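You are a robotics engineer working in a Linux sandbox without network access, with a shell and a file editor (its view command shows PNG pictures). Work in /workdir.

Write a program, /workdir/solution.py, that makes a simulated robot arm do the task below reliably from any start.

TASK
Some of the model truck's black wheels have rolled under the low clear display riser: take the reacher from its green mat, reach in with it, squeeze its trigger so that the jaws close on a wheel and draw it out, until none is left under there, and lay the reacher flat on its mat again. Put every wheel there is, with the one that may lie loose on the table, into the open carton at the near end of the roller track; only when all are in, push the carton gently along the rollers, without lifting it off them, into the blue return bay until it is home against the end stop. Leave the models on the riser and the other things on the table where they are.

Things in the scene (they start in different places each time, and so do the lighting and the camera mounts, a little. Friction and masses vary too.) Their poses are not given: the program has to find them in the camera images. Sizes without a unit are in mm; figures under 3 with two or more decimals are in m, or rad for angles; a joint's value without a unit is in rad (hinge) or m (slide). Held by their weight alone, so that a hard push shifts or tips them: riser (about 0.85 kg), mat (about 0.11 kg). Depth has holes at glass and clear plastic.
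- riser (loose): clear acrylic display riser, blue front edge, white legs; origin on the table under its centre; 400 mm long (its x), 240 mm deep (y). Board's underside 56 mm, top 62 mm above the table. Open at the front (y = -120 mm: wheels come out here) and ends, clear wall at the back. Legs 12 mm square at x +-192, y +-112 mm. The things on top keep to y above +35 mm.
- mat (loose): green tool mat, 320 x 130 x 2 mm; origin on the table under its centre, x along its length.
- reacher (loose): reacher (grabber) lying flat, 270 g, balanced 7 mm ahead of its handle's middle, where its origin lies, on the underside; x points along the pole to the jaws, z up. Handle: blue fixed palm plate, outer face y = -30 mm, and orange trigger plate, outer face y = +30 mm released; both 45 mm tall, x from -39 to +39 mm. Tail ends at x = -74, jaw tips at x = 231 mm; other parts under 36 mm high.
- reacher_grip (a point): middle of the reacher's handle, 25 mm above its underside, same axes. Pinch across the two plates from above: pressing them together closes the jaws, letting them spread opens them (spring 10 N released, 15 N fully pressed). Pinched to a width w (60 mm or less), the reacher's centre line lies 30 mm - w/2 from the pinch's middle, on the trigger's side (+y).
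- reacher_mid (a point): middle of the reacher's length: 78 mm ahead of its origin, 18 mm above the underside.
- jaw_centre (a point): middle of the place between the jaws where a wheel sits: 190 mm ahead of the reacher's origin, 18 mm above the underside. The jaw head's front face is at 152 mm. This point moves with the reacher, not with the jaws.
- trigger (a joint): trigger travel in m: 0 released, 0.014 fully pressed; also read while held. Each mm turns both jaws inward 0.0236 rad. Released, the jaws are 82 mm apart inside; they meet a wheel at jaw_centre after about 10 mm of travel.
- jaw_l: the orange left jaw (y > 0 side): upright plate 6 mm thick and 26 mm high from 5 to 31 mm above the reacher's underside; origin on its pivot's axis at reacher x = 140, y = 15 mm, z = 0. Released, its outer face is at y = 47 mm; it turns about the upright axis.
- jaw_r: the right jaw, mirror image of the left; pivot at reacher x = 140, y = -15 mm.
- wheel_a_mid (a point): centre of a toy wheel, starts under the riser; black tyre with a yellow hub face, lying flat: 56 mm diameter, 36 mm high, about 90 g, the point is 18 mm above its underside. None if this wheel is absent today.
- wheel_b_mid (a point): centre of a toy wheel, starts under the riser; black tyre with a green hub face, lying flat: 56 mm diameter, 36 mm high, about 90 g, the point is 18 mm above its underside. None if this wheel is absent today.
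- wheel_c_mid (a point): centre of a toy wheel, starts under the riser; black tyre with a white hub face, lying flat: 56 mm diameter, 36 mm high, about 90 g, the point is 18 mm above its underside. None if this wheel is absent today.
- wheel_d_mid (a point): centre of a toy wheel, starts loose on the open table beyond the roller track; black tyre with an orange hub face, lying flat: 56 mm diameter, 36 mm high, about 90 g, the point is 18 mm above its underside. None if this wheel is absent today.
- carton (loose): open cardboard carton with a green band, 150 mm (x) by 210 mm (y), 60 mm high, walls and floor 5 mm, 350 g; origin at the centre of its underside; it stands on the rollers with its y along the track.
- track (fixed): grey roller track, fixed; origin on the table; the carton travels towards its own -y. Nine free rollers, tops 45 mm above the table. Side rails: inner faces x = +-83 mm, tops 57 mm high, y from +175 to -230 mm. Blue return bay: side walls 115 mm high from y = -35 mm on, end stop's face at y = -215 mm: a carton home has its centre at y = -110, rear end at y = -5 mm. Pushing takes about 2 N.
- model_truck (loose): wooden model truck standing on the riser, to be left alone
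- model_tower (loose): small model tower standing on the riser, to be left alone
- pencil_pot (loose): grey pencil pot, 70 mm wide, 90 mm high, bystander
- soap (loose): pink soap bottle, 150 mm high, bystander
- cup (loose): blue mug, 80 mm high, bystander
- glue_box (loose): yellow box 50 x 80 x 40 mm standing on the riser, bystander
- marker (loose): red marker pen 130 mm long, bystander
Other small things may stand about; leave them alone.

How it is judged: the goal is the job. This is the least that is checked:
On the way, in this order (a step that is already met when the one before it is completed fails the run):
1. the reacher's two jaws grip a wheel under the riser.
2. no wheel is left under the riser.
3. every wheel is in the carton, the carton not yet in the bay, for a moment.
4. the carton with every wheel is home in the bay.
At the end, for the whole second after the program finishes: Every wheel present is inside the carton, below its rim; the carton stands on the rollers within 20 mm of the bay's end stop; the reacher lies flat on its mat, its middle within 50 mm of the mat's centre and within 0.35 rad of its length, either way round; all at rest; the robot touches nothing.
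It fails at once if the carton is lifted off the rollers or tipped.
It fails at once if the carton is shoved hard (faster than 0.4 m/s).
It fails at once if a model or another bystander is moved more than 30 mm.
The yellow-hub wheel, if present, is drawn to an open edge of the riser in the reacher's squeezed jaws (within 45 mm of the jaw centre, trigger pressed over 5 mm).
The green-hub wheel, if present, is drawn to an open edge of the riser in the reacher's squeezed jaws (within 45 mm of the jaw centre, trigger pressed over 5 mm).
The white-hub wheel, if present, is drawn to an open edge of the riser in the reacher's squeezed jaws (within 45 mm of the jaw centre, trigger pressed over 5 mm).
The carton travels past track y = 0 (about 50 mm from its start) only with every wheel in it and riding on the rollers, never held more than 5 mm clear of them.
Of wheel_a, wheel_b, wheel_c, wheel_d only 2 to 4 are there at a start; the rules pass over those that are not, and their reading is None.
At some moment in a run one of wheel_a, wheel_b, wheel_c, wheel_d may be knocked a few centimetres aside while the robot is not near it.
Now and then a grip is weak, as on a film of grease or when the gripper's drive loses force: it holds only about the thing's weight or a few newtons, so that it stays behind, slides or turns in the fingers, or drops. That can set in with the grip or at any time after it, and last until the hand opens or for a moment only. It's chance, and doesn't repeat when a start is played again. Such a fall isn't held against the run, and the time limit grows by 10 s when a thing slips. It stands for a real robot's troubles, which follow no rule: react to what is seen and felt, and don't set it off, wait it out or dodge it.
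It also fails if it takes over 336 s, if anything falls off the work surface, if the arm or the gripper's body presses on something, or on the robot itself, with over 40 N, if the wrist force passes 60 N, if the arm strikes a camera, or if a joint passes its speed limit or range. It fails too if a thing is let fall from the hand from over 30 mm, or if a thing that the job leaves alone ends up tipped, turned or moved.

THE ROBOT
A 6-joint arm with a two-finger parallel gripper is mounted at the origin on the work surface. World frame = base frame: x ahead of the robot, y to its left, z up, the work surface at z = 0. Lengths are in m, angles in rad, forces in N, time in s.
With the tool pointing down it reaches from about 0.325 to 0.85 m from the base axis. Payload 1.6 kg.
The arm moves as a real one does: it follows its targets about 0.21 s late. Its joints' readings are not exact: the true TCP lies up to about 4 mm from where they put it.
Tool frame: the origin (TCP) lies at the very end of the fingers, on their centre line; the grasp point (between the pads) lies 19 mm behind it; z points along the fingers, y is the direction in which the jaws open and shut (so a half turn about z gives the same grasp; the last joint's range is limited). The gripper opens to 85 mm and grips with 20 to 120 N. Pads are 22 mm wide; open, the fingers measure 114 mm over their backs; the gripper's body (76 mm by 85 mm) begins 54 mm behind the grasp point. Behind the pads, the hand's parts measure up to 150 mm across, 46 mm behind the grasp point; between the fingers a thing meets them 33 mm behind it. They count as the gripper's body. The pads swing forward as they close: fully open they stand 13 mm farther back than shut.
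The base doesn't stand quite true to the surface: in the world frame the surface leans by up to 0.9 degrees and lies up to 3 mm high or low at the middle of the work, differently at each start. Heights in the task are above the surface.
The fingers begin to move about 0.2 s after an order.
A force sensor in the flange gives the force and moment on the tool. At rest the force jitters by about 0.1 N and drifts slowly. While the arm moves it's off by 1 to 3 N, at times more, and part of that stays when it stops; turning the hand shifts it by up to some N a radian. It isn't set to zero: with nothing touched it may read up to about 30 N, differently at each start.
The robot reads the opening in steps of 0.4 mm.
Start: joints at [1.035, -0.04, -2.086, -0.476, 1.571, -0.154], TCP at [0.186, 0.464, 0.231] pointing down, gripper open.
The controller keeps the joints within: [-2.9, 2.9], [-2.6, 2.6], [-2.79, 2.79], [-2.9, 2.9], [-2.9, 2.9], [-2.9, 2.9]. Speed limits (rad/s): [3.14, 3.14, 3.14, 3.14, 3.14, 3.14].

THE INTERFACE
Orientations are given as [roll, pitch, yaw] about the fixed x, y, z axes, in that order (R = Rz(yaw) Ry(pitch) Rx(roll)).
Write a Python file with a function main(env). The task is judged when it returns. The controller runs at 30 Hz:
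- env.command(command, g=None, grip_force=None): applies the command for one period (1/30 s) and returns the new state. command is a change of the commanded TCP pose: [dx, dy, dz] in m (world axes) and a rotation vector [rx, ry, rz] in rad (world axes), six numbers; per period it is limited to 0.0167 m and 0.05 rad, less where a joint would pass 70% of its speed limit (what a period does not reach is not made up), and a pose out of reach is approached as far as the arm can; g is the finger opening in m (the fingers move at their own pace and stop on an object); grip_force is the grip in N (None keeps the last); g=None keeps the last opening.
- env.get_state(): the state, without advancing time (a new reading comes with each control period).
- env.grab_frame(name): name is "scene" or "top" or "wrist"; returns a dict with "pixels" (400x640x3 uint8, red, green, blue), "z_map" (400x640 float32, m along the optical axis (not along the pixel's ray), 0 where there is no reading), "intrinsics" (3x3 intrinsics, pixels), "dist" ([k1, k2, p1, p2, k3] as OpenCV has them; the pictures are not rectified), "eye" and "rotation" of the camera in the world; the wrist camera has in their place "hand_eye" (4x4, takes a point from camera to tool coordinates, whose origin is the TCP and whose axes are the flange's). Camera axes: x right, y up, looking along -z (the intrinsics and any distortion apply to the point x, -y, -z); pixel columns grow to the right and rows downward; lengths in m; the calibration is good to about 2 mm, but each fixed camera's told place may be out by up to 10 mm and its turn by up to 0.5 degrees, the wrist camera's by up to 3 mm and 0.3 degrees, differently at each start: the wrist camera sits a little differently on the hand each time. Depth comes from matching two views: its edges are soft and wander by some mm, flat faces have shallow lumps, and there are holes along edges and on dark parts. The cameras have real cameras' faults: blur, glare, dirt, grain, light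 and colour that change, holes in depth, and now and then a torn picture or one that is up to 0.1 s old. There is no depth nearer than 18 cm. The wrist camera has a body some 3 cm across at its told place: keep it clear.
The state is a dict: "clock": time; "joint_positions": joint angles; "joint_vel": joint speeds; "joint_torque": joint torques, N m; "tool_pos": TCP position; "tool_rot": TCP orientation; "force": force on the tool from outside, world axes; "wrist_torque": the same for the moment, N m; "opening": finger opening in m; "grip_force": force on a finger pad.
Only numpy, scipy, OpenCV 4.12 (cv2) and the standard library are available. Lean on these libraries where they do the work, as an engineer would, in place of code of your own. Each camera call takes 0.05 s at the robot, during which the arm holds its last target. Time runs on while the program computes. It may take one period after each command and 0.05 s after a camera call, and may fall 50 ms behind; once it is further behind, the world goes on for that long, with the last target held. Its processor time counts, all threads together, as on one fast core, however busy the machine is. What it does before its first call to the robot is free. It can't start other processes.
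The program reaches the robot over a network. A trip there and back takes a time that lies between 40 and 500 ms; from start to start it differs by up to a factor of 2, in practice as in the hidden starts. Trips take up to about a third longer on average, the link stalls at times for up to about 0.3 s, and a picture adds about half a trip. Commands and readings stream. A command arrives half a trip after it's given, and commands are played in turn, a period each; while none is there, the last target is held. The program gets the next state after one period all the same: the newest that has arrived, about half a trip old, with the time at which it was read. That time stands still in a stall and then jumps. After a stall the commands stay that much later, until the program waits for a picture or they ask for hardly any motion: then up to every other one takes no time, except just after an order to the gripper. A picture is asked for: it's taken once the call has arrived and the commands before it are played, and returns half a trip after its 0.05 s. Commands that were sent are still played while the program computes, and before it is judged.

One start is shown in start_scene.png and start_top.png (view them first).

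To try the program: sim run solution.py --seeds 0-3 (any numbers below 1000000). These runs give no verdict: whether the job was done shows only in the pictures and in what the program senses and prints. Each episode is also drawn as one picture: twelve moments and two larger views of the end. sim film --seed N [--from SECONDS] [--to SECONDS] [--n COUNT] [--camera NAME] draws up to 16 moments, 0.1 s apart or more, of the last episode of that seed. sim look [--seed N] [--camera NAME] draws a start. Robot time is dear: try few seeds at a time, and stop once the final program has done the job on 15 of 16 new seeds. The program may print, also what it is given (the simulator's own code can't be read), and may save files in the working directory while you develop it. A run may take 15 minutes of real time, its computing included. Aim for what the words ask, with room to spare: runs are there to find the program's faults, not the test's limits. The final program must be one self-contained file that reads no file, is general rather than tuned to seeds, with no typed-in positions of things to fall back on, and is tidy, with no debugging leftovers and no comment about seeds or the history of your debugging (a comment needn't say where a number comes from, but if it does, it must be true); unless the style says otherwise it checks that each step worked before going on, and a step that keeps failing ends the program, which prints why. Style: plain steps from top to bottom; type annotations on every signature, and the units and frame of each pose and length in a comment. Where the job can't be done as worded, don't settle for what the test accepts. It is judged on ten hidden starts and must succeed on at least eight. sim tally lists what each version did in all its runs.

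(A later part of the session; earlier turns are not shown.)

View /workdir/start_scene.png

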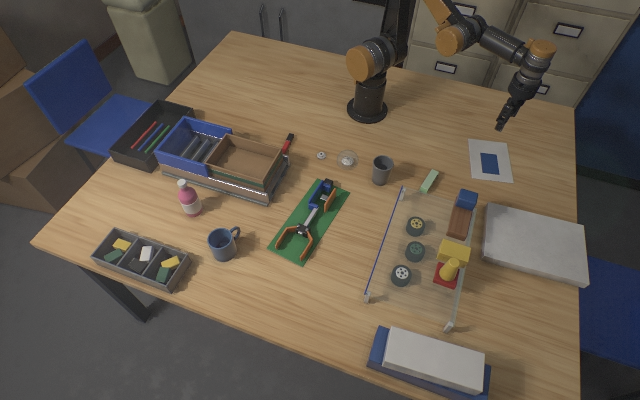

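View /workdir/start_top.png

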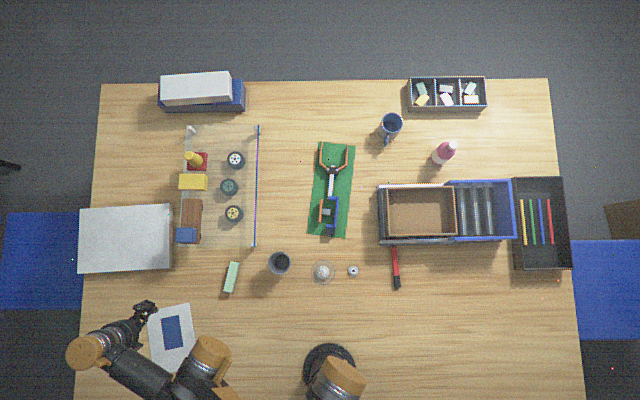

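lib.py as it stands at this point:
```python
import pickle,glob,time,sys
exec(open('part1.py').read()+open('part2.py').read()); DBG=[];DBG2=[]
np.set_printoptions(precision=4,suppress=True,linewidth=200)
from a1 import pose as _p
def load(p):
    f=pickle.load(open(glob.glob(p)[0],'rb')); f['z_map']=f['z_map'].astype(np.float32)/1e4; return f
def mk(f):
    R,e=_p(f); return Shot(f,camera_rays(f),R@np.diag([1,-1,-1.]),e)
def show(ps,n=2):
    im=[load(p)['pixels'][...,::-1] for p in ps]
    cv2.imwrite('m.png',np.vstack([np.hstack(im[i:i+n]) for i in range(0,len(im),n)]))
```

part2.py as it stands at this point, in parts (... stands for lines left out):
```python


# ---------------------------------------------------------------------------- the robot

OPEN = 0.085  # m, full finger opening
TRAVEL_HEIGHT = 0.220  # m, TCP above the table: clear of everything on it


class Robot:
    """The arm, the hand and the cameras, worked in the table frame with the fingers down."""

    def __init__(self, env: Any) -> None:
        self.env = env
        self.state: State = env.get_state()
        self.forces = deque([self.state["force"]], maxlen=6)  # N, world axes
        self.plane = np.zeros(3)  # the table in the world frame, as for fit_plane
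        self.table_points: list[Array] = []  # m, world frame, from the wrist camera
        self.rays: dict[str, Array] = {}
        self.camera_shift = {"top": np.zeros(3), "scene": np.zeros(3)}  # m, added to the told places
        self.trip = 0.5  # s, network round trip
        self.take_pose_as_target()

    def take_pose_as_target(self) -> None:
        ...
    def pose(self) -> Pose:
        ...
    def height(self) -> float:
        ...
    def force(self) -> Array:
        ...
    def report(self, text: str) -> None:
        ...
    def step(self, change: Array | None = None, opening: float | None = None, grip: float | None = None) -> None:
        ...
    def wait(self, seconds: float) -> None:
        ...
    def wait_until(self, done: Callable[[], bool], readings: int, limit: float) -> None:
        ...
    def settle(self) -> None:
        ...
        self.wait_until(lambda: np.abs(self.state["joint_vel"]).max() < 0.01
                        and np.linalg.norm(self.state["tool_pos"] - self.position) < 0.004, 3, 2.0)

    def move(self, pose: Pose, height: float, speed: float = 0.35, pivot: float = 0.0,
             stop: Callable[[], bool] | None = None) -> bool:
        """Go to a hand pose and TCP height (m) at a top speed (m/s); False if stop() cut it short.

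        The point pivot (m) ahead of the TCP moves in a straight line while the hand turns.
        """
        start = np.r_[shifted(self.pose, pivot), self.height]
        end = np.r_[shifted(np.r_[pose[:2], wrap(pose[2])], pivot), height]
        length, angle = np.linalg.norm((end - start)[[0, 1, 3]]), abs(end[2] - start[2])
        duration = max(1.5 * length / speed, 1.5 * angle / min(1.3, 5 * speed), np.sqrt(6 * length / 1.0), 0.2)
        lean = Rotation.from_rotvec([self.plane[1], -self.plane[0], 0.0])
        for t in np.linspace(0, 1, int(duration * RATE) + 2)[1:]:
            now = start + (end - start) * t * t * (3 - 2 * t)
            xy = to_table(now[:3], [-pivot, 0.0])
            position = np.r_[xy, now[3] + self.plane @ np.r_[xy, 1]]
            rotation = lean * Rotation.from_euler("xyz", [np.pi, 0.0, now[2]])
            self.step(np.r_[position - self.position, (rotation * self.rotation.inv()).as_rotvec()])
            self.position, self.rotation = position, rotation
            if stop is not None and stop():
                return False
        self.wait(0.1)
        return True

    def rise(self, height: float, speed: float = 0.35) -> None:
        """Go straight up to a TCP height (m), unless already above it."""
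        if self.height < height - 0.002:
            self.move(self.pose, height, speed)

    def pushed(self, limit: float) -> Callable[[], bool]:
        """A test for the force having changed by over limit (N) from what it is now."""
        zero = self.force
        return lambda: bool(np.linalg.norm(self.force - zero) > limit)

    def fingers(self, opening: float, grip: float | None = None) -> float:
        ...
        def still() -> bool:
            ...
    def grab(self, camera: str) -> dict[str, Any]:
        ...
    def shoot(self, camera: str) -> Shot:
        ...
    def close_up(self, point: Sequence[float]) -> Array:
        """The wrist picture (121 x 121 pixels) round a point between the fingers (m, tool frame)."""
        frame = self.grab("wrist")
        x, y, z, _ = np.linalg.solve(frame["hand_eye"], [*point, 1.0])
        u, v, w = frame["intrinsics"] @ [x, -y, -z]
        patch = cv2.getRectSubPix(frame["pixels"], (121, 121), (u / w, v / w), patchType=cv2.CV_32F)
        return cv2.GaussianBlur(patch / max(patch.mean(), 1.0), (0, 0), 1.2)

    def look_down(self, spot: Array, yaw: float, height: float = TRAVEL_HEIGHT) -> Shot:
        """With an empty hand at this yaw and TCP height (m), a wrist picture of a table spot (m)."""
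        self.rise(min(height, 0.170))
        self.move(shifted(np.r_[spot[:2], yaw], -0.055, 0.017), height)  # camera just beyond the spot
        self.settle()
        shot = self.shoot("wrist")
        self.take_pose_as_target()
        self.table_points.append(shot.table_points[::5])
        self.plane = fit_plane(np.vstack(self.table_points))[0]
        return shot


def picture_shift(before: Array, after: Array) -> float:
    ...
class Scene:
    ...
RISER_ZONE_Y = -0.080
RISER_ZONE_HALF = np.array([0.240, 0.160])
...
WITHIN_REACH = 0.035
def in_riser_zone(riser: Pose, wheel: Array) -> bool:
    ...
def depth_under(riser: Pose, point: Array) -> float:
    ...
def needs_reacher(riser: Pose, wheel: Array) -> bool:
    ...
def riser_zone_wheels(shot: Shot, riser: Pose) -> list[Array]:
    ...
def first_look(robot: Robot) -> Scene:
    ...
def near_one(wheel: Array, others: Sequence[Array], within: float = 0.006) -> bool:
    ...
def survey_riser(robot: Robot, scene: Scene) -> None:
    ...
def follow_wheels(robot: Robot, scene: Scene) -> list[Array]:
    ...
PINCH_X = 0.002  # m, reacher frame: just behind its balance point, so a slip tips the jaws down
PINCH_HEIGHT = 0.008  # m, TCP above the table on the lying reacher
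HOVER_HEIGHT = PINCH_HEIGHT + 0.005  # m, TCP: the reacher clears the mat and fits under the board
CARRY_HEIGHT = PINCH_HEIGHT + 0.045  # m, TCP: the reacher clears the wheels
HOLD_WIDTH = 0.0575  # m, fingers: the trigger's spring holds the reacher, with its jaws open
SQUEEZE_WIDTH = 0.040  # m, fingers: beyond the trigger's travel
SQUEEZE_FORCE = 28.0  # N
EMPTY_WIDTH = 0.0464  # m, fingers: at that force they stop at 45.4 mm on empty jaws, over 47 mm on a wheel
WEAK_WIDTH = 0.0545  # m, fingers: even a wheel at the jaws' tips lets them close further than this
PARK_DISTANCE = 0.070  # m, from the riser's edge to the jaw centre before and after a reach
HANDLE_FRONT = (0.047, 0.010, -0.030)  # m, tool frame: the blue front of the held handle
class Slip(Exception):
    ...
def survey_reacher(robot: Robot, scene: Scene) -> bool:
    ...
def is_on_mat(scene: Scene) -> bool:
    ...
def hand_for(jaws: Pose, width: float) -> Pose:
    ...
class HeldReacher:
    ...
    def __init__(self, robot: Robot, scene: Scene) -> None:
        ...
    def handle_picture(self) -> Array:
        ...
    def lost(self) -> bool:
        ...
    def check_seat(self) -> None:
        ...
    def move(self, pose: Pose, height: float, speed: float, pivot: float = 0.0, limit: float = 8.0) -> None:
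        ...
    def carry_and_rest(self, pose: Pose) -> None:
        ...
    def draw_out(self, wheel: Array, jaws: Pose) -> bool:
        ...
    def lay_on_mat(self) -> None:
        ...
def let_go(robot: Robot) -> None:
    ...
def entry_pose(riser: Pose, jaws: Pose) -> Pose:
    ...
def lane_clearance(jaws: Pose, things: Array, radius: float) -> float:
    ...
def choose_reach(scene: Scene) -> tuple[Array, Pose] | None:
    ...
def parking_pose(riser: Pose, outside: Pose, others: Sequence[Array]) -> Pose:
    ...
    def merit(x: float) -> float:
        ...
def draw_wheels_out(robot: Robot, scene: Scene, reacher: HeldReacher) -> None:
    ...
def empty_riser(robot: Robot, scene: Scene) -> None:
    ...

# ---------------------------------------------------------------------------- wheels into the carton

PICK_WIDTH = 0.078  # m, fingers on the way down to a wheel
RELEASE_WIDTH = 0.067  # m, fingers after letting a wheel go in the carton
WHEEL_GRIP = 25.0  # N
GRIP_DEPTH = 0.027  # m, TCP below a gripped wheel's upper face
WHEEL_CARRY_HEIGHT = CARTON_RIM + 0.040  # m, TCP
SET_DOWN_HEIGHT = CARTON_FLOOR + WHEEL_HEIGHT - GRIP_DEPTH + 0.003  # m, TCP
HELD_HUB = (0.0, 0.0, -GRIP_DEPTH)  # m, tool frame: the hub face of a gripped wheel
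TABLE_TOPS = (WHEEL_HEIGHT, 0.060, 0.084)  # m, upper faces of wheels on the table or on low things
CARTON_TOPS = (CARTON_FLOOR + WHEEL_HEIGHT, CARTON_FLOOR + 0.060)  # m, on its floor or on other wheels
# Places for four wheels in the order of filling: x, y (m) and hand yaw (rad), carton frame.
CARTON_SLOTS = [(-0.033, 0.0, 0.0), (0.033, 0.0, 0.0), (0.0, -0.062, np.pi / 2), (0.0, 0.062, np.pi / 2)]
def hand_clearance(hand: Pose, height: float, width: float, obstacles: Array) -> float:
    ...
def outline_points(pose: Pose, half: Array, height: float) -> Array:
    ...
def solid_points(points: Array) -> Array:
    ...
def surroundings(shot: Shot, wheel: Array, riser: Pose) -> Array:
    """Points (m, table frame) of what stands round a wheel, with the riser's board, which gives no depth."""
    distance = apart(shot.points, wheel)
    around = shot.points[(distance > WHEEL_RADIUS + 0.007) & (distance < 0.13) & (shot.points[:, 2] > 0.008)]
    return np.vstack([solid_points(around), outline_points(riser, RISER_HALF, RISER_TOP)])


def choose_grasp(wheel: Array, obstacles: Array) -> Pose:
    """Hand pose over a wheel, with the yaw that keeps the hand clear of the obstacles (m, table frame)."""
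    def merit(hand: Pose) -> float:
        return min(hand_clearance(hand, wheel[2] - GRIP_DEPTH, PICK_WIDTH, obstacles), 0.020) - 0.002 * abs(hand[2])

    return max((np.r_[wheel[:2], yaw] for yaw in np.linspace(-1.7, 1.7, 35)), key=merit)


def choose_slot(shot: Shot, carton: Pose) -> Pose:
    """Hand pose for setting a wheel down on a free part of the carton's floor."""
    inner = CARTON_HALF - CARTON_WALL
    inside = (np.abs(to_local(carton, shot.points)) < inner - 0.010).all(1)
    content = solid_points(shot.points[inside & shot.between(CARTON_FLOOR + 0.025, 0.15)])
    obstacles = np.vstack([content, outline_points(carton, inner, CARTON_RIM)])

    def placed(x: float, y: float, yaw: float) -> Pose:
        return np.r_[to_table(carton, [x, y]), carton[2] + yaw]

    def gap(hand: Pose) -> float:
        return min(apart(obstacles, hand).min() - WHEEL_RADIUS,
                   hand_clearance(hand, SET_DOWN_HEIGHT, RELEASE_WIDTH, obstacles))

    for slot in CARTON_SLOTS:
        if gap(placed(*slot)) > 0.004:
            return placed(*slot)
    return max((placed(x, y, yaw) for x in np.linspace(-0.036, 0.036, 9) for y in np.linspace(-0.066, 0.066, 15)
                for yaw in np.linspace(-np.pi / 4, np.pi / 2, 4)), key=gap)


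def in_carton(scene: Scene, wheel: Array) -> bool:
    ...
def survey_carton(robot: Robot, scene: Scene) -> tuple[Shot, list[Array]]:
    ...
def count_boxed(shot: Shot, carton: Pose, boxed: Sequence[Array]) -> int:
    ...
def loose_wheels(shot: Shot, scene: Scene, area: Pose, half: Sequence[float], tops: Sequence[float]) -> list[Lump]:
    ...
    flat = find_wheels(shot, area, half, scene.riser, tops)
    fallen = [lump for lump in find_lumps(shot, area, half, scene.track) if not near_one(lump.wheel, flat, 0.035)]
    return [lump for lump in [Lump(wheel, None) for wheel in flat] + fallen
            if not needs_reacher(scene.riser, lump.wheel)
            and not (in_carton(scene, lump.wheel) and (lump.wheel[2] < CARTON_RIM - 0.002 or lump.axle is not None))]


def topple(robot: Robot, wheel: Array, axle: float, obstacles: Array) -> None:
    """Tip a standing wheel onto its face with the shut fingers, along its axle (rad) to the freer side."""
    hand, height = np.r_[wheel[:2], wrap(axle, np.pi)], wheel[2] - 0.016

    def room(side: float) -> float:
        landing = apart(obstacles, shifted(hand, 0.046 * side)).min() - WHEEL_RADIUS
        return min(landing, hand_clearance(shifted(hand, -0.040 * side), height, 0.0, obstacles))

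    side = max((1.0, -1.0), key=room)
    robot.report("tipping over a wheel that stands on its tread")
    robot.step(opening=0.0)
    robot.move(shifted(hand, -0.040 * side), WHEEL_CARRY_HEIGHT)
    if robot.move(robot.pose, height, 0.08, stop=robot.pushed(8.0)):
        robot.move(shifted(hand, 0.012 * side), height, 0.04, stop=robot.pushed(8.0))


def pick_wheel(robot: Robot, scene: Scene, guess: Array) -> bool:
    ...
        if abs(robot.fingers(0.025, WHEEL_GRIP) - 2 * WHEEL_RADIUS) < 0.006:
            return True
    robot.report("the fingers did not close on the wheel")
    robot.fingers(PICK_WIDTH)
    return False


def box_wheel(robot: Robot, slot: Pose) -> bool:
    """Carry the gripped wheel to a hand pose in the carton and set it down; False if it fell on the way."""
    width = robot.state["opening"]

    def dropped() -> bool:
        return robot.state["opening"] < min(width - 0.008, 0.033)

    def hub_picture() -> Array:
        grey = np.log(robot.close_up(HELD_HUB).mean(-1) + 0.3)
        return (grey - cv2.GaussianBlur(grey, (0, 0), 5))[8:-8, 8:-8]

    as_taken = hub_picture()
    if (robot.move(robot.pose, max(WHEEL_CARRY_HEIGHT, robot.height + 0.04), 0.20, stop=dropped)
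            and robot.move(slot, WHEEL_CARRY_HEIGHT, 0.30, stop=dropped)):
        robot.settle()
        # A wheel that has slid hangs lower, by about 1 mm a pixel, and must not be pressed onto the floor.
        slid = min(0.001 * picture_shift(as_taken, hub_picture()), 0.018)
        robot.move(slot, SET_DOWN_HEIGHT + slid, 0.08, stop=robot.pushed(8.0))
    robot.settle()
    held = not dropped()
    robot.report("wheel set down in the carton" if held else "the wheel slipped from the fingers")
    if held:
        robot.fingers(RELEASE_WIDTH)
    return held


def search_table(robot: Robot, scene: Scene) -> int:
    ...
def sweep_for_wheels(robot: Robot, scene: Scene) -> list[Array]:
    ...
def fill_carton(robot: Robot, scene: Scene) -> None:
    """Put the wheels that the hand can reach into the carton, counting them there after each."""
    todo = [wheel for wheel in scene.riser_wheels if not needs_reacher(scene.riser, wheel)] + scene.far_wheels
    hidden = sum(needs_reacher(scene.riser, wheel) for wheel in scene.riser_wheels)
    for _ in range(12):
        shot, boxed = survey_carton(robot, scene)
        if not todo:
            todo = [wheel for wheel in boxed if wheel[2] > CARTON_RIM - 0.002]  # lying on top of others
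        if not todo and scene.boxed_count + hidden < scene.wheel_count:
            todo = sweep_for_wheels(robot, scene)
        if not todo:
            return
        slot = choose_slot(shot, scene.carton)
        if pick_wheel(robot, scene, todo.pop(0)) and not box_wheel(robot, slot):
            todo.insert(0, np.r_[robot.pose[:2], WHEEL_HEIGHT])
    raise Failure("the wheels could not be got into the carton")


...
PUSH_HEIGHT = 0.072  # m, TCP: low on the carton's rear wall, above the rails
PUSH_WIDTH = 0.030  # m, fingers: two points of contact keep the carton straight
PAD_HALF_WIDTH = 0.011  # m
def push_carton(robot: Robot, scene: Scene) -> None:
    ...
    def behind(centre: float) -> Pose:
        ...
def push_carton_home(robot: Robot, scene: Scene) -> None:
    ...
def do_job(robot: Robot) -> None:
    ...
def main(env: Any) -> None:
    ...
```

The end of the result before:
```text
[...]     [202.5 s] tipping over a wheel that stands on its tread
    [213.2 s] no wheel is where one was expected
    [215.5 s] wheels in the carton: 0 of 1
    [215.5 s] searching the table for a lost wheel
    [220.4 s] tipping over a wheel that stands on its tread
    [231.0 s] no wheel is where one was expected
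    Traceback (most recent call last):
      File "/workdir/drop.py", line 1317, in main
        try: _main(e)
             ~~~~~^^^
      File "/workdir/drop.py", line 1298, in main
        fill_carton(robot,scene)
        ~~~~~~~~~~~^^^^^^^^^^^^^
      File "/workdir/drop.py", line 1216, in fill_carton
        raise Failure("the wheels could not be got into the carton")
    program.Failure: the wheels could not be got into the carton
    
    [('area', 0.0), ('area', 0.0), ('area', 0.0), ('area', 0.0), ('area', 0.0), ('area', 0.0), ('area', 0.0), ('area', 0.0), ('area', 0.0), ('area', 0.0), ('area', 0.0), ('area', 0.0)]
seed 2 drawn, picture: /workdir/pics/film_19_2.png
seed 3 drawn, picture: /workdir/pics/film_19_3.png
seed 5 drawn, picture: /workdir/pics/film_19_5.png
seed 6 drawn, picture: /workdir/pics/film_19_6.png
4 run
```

```bash
cd /workdir; python3 -c "
from lib import *
g=lambda p:sorted(glob.glob(p))
a=[p for p in g('d/r069_001_16/*wrist*') if 'pick_wheel' in load(p)['who']];b=[p for p in g('d/r074_195_13/*wrist*') if 'pick_wheel' in load(p)['who']]
L=a[2:5]+[a[-1]]+b[1:5]
show(L)
for p in L:
  s=mk(load(p)); print(p,find_lumps(s,np.r_[s.eye[:2],0],(.12,.2),np.array([.48,-.34,0])))
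"; sim film --seed 6 --from 26 --to 30.5 --n 9 --camera wrist
```

View /workdir/m.png

```text
d/r069_001_16/012_wrist_035.0.pkl [Lump(wheel=array([ 0.6191, -0.1036,  0.0559]), axle=np.float64(1.7761260135504922))]
d/r069_001_16/013_wrist_044.9.pkl [Lump(wheel=array([ 0.627 , -0.1436,  0.0559]), axle=np.float64(1.7914631915577721))]
d/r069_001_16/014_wrist_054.6.pkl [Lump(wheel=array([ 0.6363, -0.1831,  0.0561]), axle=np.float64(1.8361918143034937))]
d/r069_001_16/037_wrist_195.3.pkl [Lump(wheel=array([ 0.6564, -0.3167,  0.056 ]), axle=np.float64(1.7545683903165732))]
d/r074_195_13/008_wrist_024.3.pkl [Lump(wheel=array([ 0.4888, -0.0584,  0.0578]), axle=np.float64(2.8314040282580675))]
d/r074_195_13/009_wrist_032.3.pkl []
d/r074_195_13/012_wrist_040.1.pkl [Lump(wheel=array([ 0.2908, -0.1521,  0.056 ]), axle=np.float64(2.018631564910831))]
d/r074_195_13/013_wrist_050.7.pkl []
picture: /workdir/pics/part_6_6.png
```

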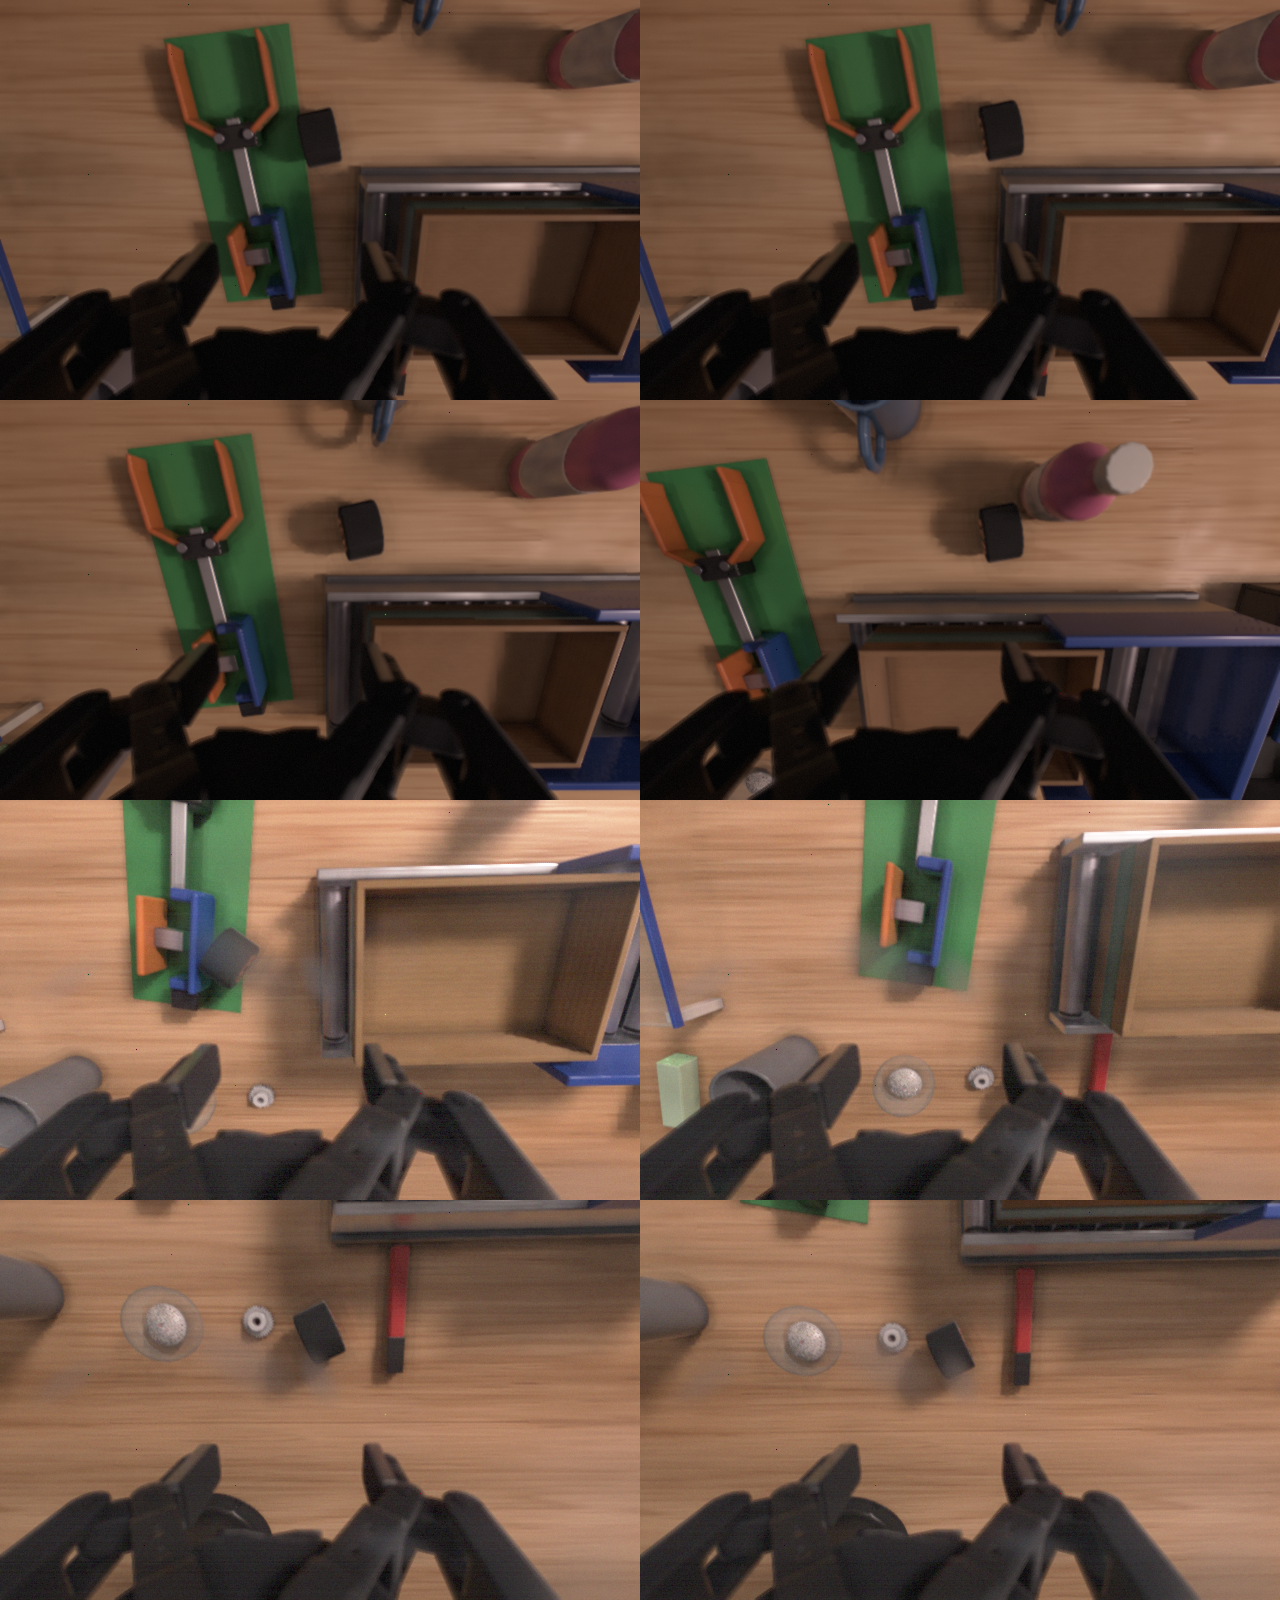

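```bash
cd /workdir; python3 - <<'E'
s=open('part2.py').read()
def rep(a,b):
    global s
    assert s.count(a)==1,(a,s.count(a)); s=s.replace(a,b)
rep('''             stop: Callable[[], bool] | None = None) -> bool:''','''             stop: Callable[[], bool] | None = None, pitch: float = 0.0) -> bool:''')
rep('''        The point pivot (m) ahead of the TCP moves in a straight line while the hand turns.
''','''        The point pivot (m) ahead of the TCP moves in a straight line while the hand turns.
        A negative pitch (rad) leans the hand back, away from its camera's side.
''')
rep('''shifted(self.pose, pivot), self.height]''','''shifted(self.pose, pivot), self.height, self.rotation.as_euler("xyz")[1] - self.lean_pitch()]''') if 0 else 0
rep("shifted(self.pose, pivot), self.height]","shifted(self.pose, pivot), self.height, self.pitch]")
rep("pivot), height]","pivot), height, pitch]")
rep("abs(end[2] - start[2])","np.linalg.norm((end - start)[[2, 4]])")
rep("[np.pi, 0.0, now[2]]","[np.pi, now[4], now[2]]")
rep("self.position, self.rotation = position, rotation","self.position, self.rotation, self.pitch = position, rotation, now[4]")
rep("        self.trip = 0.5","        self.pitch = 0.0  # rad, commanded, as for move\n        self.trip = 0.5")
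rep("6 * length / 1.0","6 * length / ACCELERATION")
rep("TRAVEL_HEIGHT = 0.220  # m, TCP above the table: clear of everything on it\n","ACCELERATION = 1.0  # m/s^2, the most that a move asks for\nREACH = (0.335, 0.840)  # m from the base axis, with the fingers down\nTRAVEL_HEIGHT = 0.170  # m, TCP above the table: clear of everything on it\n")
rep("height: float = TRAVEL_HEIGHT) -> Shot","height: float) -> Shot")
rep('''        self.rise(min(height, 0.170))
        self.move(shifted(np.r_[spot[:2], yaw], -0.055, 0.017), height)  # camera just beyond the spot
''','''        if self.height < TRAVEL_HEIGHT - 0.002:
            self.move(self.pose, TRAVEL_HEIGHT)
        hand = shifted(np.r_[spot[:2], yaw], -0.055, 0.017)  # the camera comes just beyond the spot
        radius = np.linalg.norm(hand[:2])
        hand[:2] *= np.clip(radius, REACH[0] + 0.02, REACH[1] - 0.06) / radius
        self.move(hand, height)
''')
a=s.index("    def rise(self"); b=s.index("    def pushed")
s=s[:a]+s[b:]
a=s.index("def choose_grasp"); b=s.index("def choose_slot")
s=s[:a]+'''def choose_grasp(found: Lump, height: float, obstacles: Array) -> tuple[Pose, float]:
    """Hand pose across a wheel's tread that keeps best clear of obstacles at a TCP height (m), and the gap (m)."""
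    yaws = np.linspace(-1.7, 1.7, 35) if found.axle is None else [wrap(found.axle, np.pi)]
    hands = [np.r_[found.wheel[:2], yaw] for yaw in yaws]
    return max(((hand, hand_clearance(hand, height, PICK_WIDTH, obstacles)) for hand in hands),
               key=lambda grasp: min(grasp[1], 0.020) - 0.002 * abs(grasp[0][2]))


'''+s[b:]
a=s.index("def topple"); b=s.index("def box_wheel")
s=s[:a]+'''def grip_wheel(robot: Robot, found: Lump, obstacles: Array) -> bool:
    """Come down on a wheel and close the fingers across its tread; False if they did not close on it."""
    height = found.wheel[2] - (GRIP_DEPTH if found.axle is None else STANDING_GRIP_DEPTH)
    hand, gap = choose_grasp(found, height, obstacles)
    if not REACH[0] < np.linalg.norm(hand[:2]) < REACH[1] or gap <= 0:
        raise Failure("a wheel lies where the hand cannot get at it")
    robot.move(hand, max(TRAVEL_HEIGHT, found.wheel[2] + 0.040))
    pushed = robot.pushed(10.0)
    if (robot.move(hand, found.wheel[2] + 0.012, 0.25 if gap > 0.008 else 0.06, stop=pushed)
            and robot.move(hand, height, 0.07, stop=pushed)):
        robot.settle()
        if abs(robot.fingers(0.025, WHEEL_GRIP) - 2 * WHEEL_RADIUS) < 0.006:
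            return True
    robot.report("the fingers did not close on the wheel")
    robot.fingers(PICK_WIDTH)
    return False


def lay_wheel_flat(robot: Robot, scene: Scene) -> Array:
    """Lean a gripped, standing wheel past its tipping point before the riser and let go; returns where."""
    robot.report("laying flat a wheel that stands on its tread")
    spot = np.r_[to_table(scene.riser, [0.0, -RISER_HALF[1] - 0.090]), scene.riser[2] + np.pi / 2]
    robot.move(robot.pose, TRAVEL_HEIGHT, 0.20)
    robot.move(spot, TRAVEL_HEIGHT, 0.30)
    robot.move(spot, 0.070, 0.20, pitch=LAYING_PITCH)
    robot.move(spot, 0.029, 0.05, stop=robot.pushed(8.0), pitch=LAYING_PITCH)
    robot.settle()
    robot.fingers(OPEN)
    robot.move(spot, 0.100, 0.15, pitch=LAYING_PITCH)
    return np.r_[spot[:2], WHEEL_HEIGHT]


def pick_wheel(robot: Robot, scene: Scene, guess: Array) -> bool:
    """Find a wheel near a guess and grip it, lying flat; False if that did not come off."""
    for _ in range(3):
        robot.step(opening=PICK_WIDTH)
        shot = robot.look_down(guess, 0.0, max(0.200, guess[2] + 0.110))
        seen = loose_wheels(shot, scene, np.r_[guess[:2], 0.0], (0.09, 0.14), sorted({*TABLE_TOPS, guess[2]}))
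        if not seen:
            robot.report("no wheel is where one was expected")
            return False
        found = min(seen, key=lambda lump: apart(lump.wheel, guess))
        guess = found.wheel
        if grip_wheel(robot, found, surroundings(shot, found.wheel, scene.riser)):
            if found.axle is None:
                return True
            guess = lay_wheel_flat(robot, scene)
    return False


'''+s[b:]
rep("WHEEL_CARRY_HEIGHT = CARTON","STANDING_GRIP_DEPTH = 0.044  # m, TCP below the top of a wheel that stands on its tread\nLAYING_PITCH = -0.95  # rad: a standing wheel tips over at 0.57\nWHEEL_CARRY_HEIGHT = CARTON")
rep("todo.insert(0, np.r_[robot.pose[:2], WHEEL_HEIGHT])","todo.append(np.r_[robot.pose[:2], WHEEL_HEIGHT])")
open('part2.py','w').write(s)
E
cat part1.py part2.py exp.py hook.py | sed 's/TLIM=330/TLIM=85/' > drop.py; sim run drop.py --seeds 3,6
```

```text
seed 3: ran (39.3 s, 3.95 s of it while the program computed)
  peaks (forces smoothed over 0.04 s; joint_speed as a share of its limit): {'wrist_N': 2.87, 'joint_speed': 0.53}
  printed:
    d/r069_001_18
    [  3.2 s] wheels under the riser: 3, before it: 0
    [ 22.2 s] wheels in the carton: 0 of 1
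    [ 34.6 s] wheel set down in the carton
    [ 37.7 s] wheels in the carton: 1 of 1
    [('area', 0.0), (0.32, [-16, -1]), ('area', 1.14)]
seed 6: ran (25.58 s, 3.54 s of it while the program computed)
  peaks (forces smoothed over 0.04 s; joint_speed as a share of its limit): {'wrist_N': 4.7, 'joint_speed': 0.35}
  printed:
    d/r074_195_17
    [  3.5 s] wheels under the riser: 2, before it: 0
    [ 21.6 s] wheels in the carton: 0 of 1
    Traceback (most recent call last):
      File "/workdir/drop.py", line 1327, in main
        try: _main(e)
             ~~~~~^^^
      File "/workdir/drop.py", line 1308, in main
        fill_carton(robot,scene)
        ~~~~~~~~~~~^^^^^^^^^^^^^
      File "/workdir/drop.py", line 1224, in fill_carton
        if pick_wheel(robot, scene, todo.pop(0)) and not box_wheel(robot, slot):
           ~~~~~~~~~~^^^^^^^^^^^^^^^^^^^^^^^^^^^
      File "/workdir/drop.py", line 1159, in pick_wheel
        if grip_wheel(robot, found, surroundings(shot, found.wheel, scene.riser)):
           ~~~~~~~~~~^^^^^^^^^^^^^^^^^^^^^^^^^^^^^^^^^^^^^^^^^^^^^^^^^^^^^^^^^^^^
      File "/workdir/drop.py", line 1121, in grip_wheel
        raise Failure("a wheel lies where the hand cannot get at it")
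    program.Failure: a wheel lies where the hand cannot get at it
    
    [('area', 0.0)]
seed 3 drawn, picture: /workdir/pics/film_21_3.png
seed 6 drawn, picture: /workdir/pics/film_21_6.png
2 run
```

```bash
cd /workdir; python3 - <<'E'
s=open('part2.py').read()
def rep(a,b):
    global s
    assert s.count(a)==1,(a,s.count(a)); s=s.replace(a,b)
rep('''REACH[1] or gap <= 0:
        raise Failure("a wheel lies where the hand cannot get at it")
''','''REACH[1]:
        raise Failure("a wheel has rolled out of the arm's reach")
    if gap <= 0:
        robot.report("there is no room for the hand round a wheel")
        return False
''')
open('part2.py','w').write(s)
E
cat > exp.py <<'E'
def main(env):
    robot=Robot(env); scene=first_look(robot); search_table(robot,scene); survey_reacher(robot,scene)
    g=scene.far_wheels[0]; scene.riser_wheels=[]; scene.wheel_count=1; scene.far_wheels=[]
    pick_wheel(robot,scene,g)
    sp=np.r_[to_table(scene.riser,[0.05,-0.19]),1.3]
    robot.move(robot.pose,.17); robot.move(sp,.17); robot.move(sp,.08,pitch=-1.22);robot.move(sp,.034,.05,pitch=-1.22); robot.settle(); robot.fingers(OPEN); robot.move(sp,.12,.1,pitch=-1.22)
    scene.far_wheels=[np.r_[sp[:2],WHEEL_HEIGHT]]
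    fill_carton(robot,scene)
E
cat part1.py part2.py exp.py hook.py | sed 's/TLIM=330/TLIM=80/' > drop.py; cat part1.py part2.py hook.py > dev.py; (sim run drop.py --seeds 3 > o1.txt 2>&1 &) ; sim run dev.py --seeds 8-10; cat o1.txt
```

```text
seed 8: ran (107.6 s, 9.15 s of it while the program computed)
  peaks (forces smoothed over 0.04 s; joint_speed as a share of its limit): {'wrist_N': 8.97, 'joint_speed': 0.49}
  printed:
    d/r003_004_22
    [  3.3 s] wheels under the riser: 1, before it: 0
    [ 26.7 s] wheel drawn out, handle at 47.3 mm
    [ 37.2 s] wheels under the riser: 0, before it: 1
    [ 39.8 s] the reacher lies on its mat
    [ 42.7 s] wheels in the carton: 0 of 2
    [ 57.1 s] wheel set down in the carton
    [ 60.3 s] wheels in the carton: 1 of 2
    [ 72.1 s] wheel set down in the carton
    [ 75.3 s] wheels in the carton: 2 of 2
    [ 78.8 s] wheels under the riser: 0, before it: 0
    [ 83.4 s] the reacher lies on its mat
    [ 86.2 s] wheels in the carton: 2 of 2
    [105.8 s] wheels in the carton: 2 of 2
    [105.8 s] the carton is 2 mm from the end stop
    [105.8 s] done
    [(1.0, [0, 0]), (0.99, [-1, 1]), (0.99, [-1, 1]), ('area', 0.0), (0.97, [0, 0]), ('area', 0.0), (0.97, [0, 0]), ('area', 0.0), ('area', 0.0), ('area', 0.0)]
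seed 9: ran (138.16 s, 11.17 s of it while the program computed)
  peaks (forces smoothed over 0.04 s; joint_speed as a share of its limit): {'wrist_N': 11.37, 'joint_speed': 0.51}
  printed:
    d/r075_050_21
    [  3.3 s] wheels under the riser: 2, before it: 0
    [ 27.4 s] wheel drawn out, handle at 47.3 mm
    [ 39.8 s] wheel drawn out, handle at 47.3 mm
    [ 50.2 s] wheels under the riser: 0, before it: 2
    [ 52.9 s] the reacher lies on its mat
    [ 55.7 s] wheels in the carton: 0 of 3
    [ 69.7 s] wheel set down in the carton
    [ 72.9 s] wheels in the carton: 1 of 3
    [ 87.2 s] wheel set down in the carton
    [ 90.4 s] wheels in the carton: 2 of 3
    [102.4 s] wheel set down in the carton
    [106.6 s] wheels in the carton: 3 of 3
    [110.0 s] wheels under the riser: 0, before it: 0
    [114.6 s] the reacher lies on its mat
    [117.4 s] wheels in the carton: 3 of 3
    [136.4 s] wheels in the carton: 3 of 3
    [136.4 s] the carton is 2 mm from the end stop
    [136.4 s] done
    [(1.0, [0, 0]), (0.98, [0, 0]), (0.98, [-1, 1]), (0.98, [-1, 0]), (0.98, [-1, 0]), ('area', 0.0), (0.96, [0, 0]), ('area', 0.0), (0.86, [0, 0]), ('area', 0.0), (0.87, [0, 0]), ('area', 0.0), ('area', 0.0), ('area', 1.14)]
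seed 10: ran (155.63 s, 12.27 s of it while the program computed)
  peaks (forces smoothed over 0.04 s; joint_speed as a share of its limit): {'wrist_N': 10.35, 'joint_speed': 0.52}
  printed:
    d/r050_254_19
    [  3.3 s] wheels under the riser: 2, before it: 0
    [ 31.6 s] wheel drawn out, handle at 47.3 mm
    [ 45.3 s] wheel drawn out, handle at 47.3 mm
    [ 56.0 s] wheels under the riser: 0, before it: 2
    [ 58.6 s] the reacher lies on its mat
    [ 61.3 s] wheels in the carton: 0 of 3
    [ 75.7 s] wheel set down in the carton
    [ 78.8 s] wheels in the carton: 1 of 3
    [ 93.0 s] wheel set down in the carton
    [ 96.2 s] wheels in the carton: 2 of 3
    [104.1 s] the wheel slipped from the fingers
    [106.9 s] wheels in the carton: 2 of 3
    [119.1 s] wheel set down in the carton
    [123.2 s] wheels in the carton: 3 of 3
    [126.6 s] wheels under the riser: 0, before it: 0
    [131.4 s] the reacher lies on its mat
    [134.0 s] wheels in the carton: 3 of 3
    [153.7 s] wheels in the carton: 3 of 3
    [153.7 s] the carton is 2 mm from the end stop
    [153.7 s] done
    [(1.0, [0, 0]), (0.99, [-1, 1]), (0.99, [-1, 1]), (0.99, [-1, 1]), (0.99, [-1, 1]), (0.99, [-1, 1]), ('area', 0.0), (0.97, [0, 0]), ('area', 0.0), (0.97, [0, 0]), ('area', 0.0), ('area', 0.0), (0.88, [0, 0]), ('area', 0.0), ('area', 0.0), ('area', 0.0)]
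seed 8 drawn, picture: /workdir/pics/film_25_8.png
seed 9 drawn, picture: /workdir/pics/film_25_9.png
seed 10 drawn, picture: /workdir/pics/film_25_10.png
3 run
seed 3: ran (68.04 s, 7.74 s of it while the program computed)
  peaks (forces smoothed over 0.04 s; joint_speed as a share of its limit): {'wrist_N': 1.84, 'joint_speed': 0.4}
  printed:
    d/r069_001_20
    [  3.2 s] wheels under the riser: 3, before it: 0
    [ 28.5 s] wheels in the carton: 0 of 1
    [ 31.7 s] no wheel is where one was expected
    [ 34.9 s] wheels in the carton: 0 of 1
    [ 34.9 s] searching the table for a lost wheel
    [ 48.8 s] the wheel slipped from the fingers
    [ 51.7 s] wheels in the carton: 0 of 1
    [ 63.4 s] wheel set down in the carton
    [ 66.5 s] wheels in the carton: 1 of 1
    [('area', 0.0), ('area', 0.0), ('area', 0.0), (0.95, [0, 0]), ('area', 0.0)]
seed 3 drawn, picture: /workdir/pics/film_22_3.png
1 run
```

View /workdir/pics/film_22_3.png

```bash
cd /workdir; python3 -c "
from lib import *
g=lambda p:sorted(glob.glob(p))
a=[p for p in g('d/r069_001_20/*wrist*') if 'pick_wheel' in load(p)['who'] or 'sweep_for_wheels' in load(p)['who']]
print(a);show(a[1:5])
s=mk(load(a[1])); print(find_lumps(s,np.r_[s.eye[:2],0],(.12,.2),np.array([.48,-.34,0])))
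cv2.imwrite('m2.png',np.vstack([cv2.imread(f'pics/film_25_{k}.png')[675:] for k in (8,9,10)]))
"
```

View /workdir/m.png

View /workdir/m2.png

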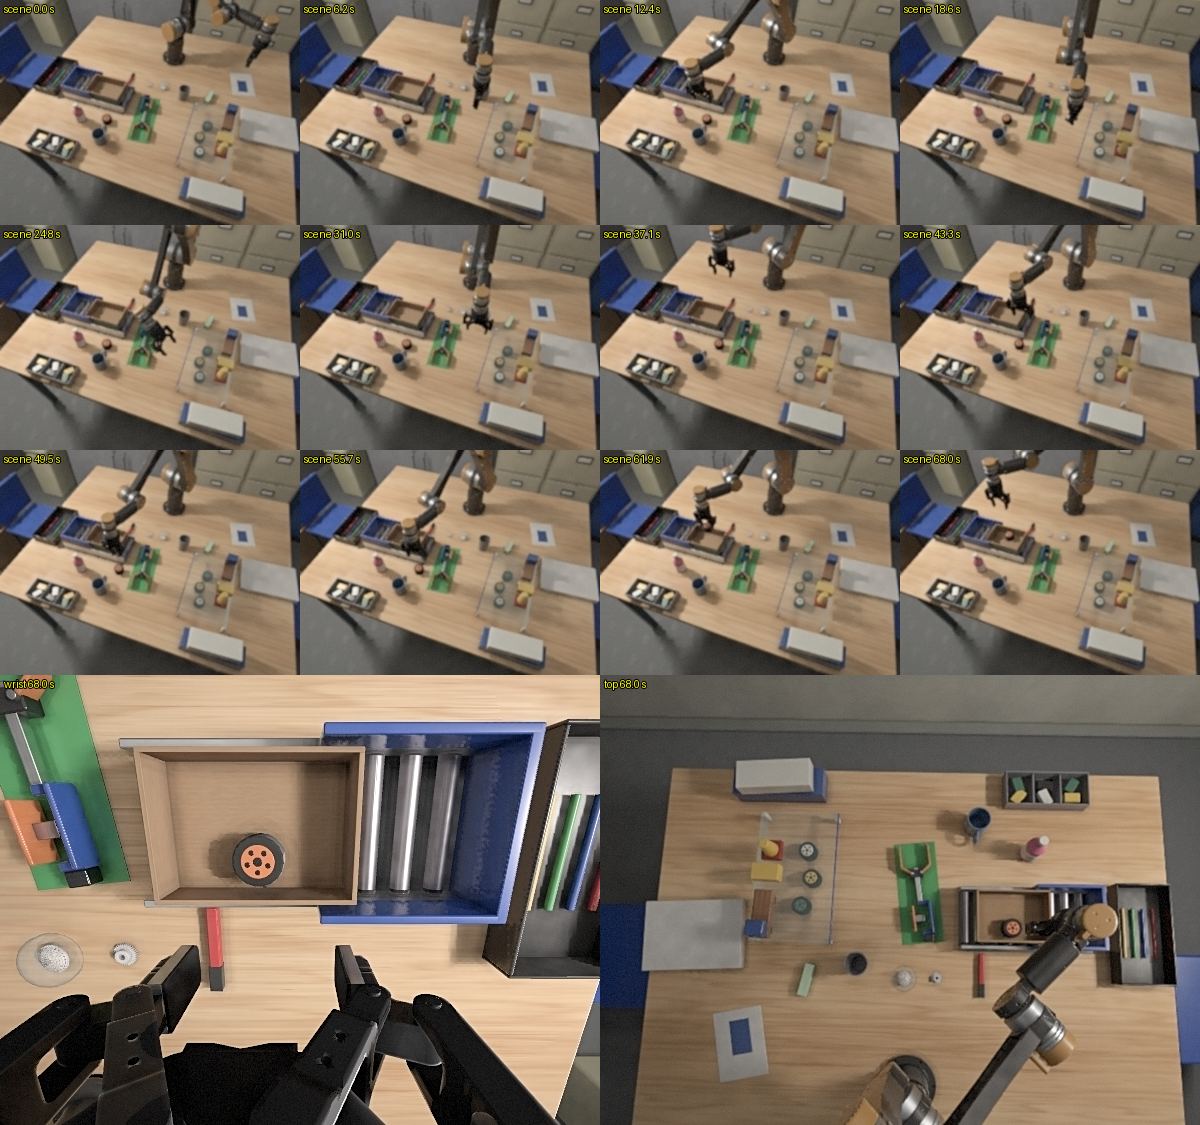

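```text
['d/r069_001_20/006_wrist_010.9.pkl', 'd/r069_001_20/008_wrist_031.7.pkl', 'd/r069_001_20/010_wrist_036.7.pkl', 'd/r069_001_20/011_wrist_040.1.pkl', 'd/r069_001_20/012_wrist_042.7.pkl', 'd/r069_001_20/015_wrist_053.9.pkl']
[]
```

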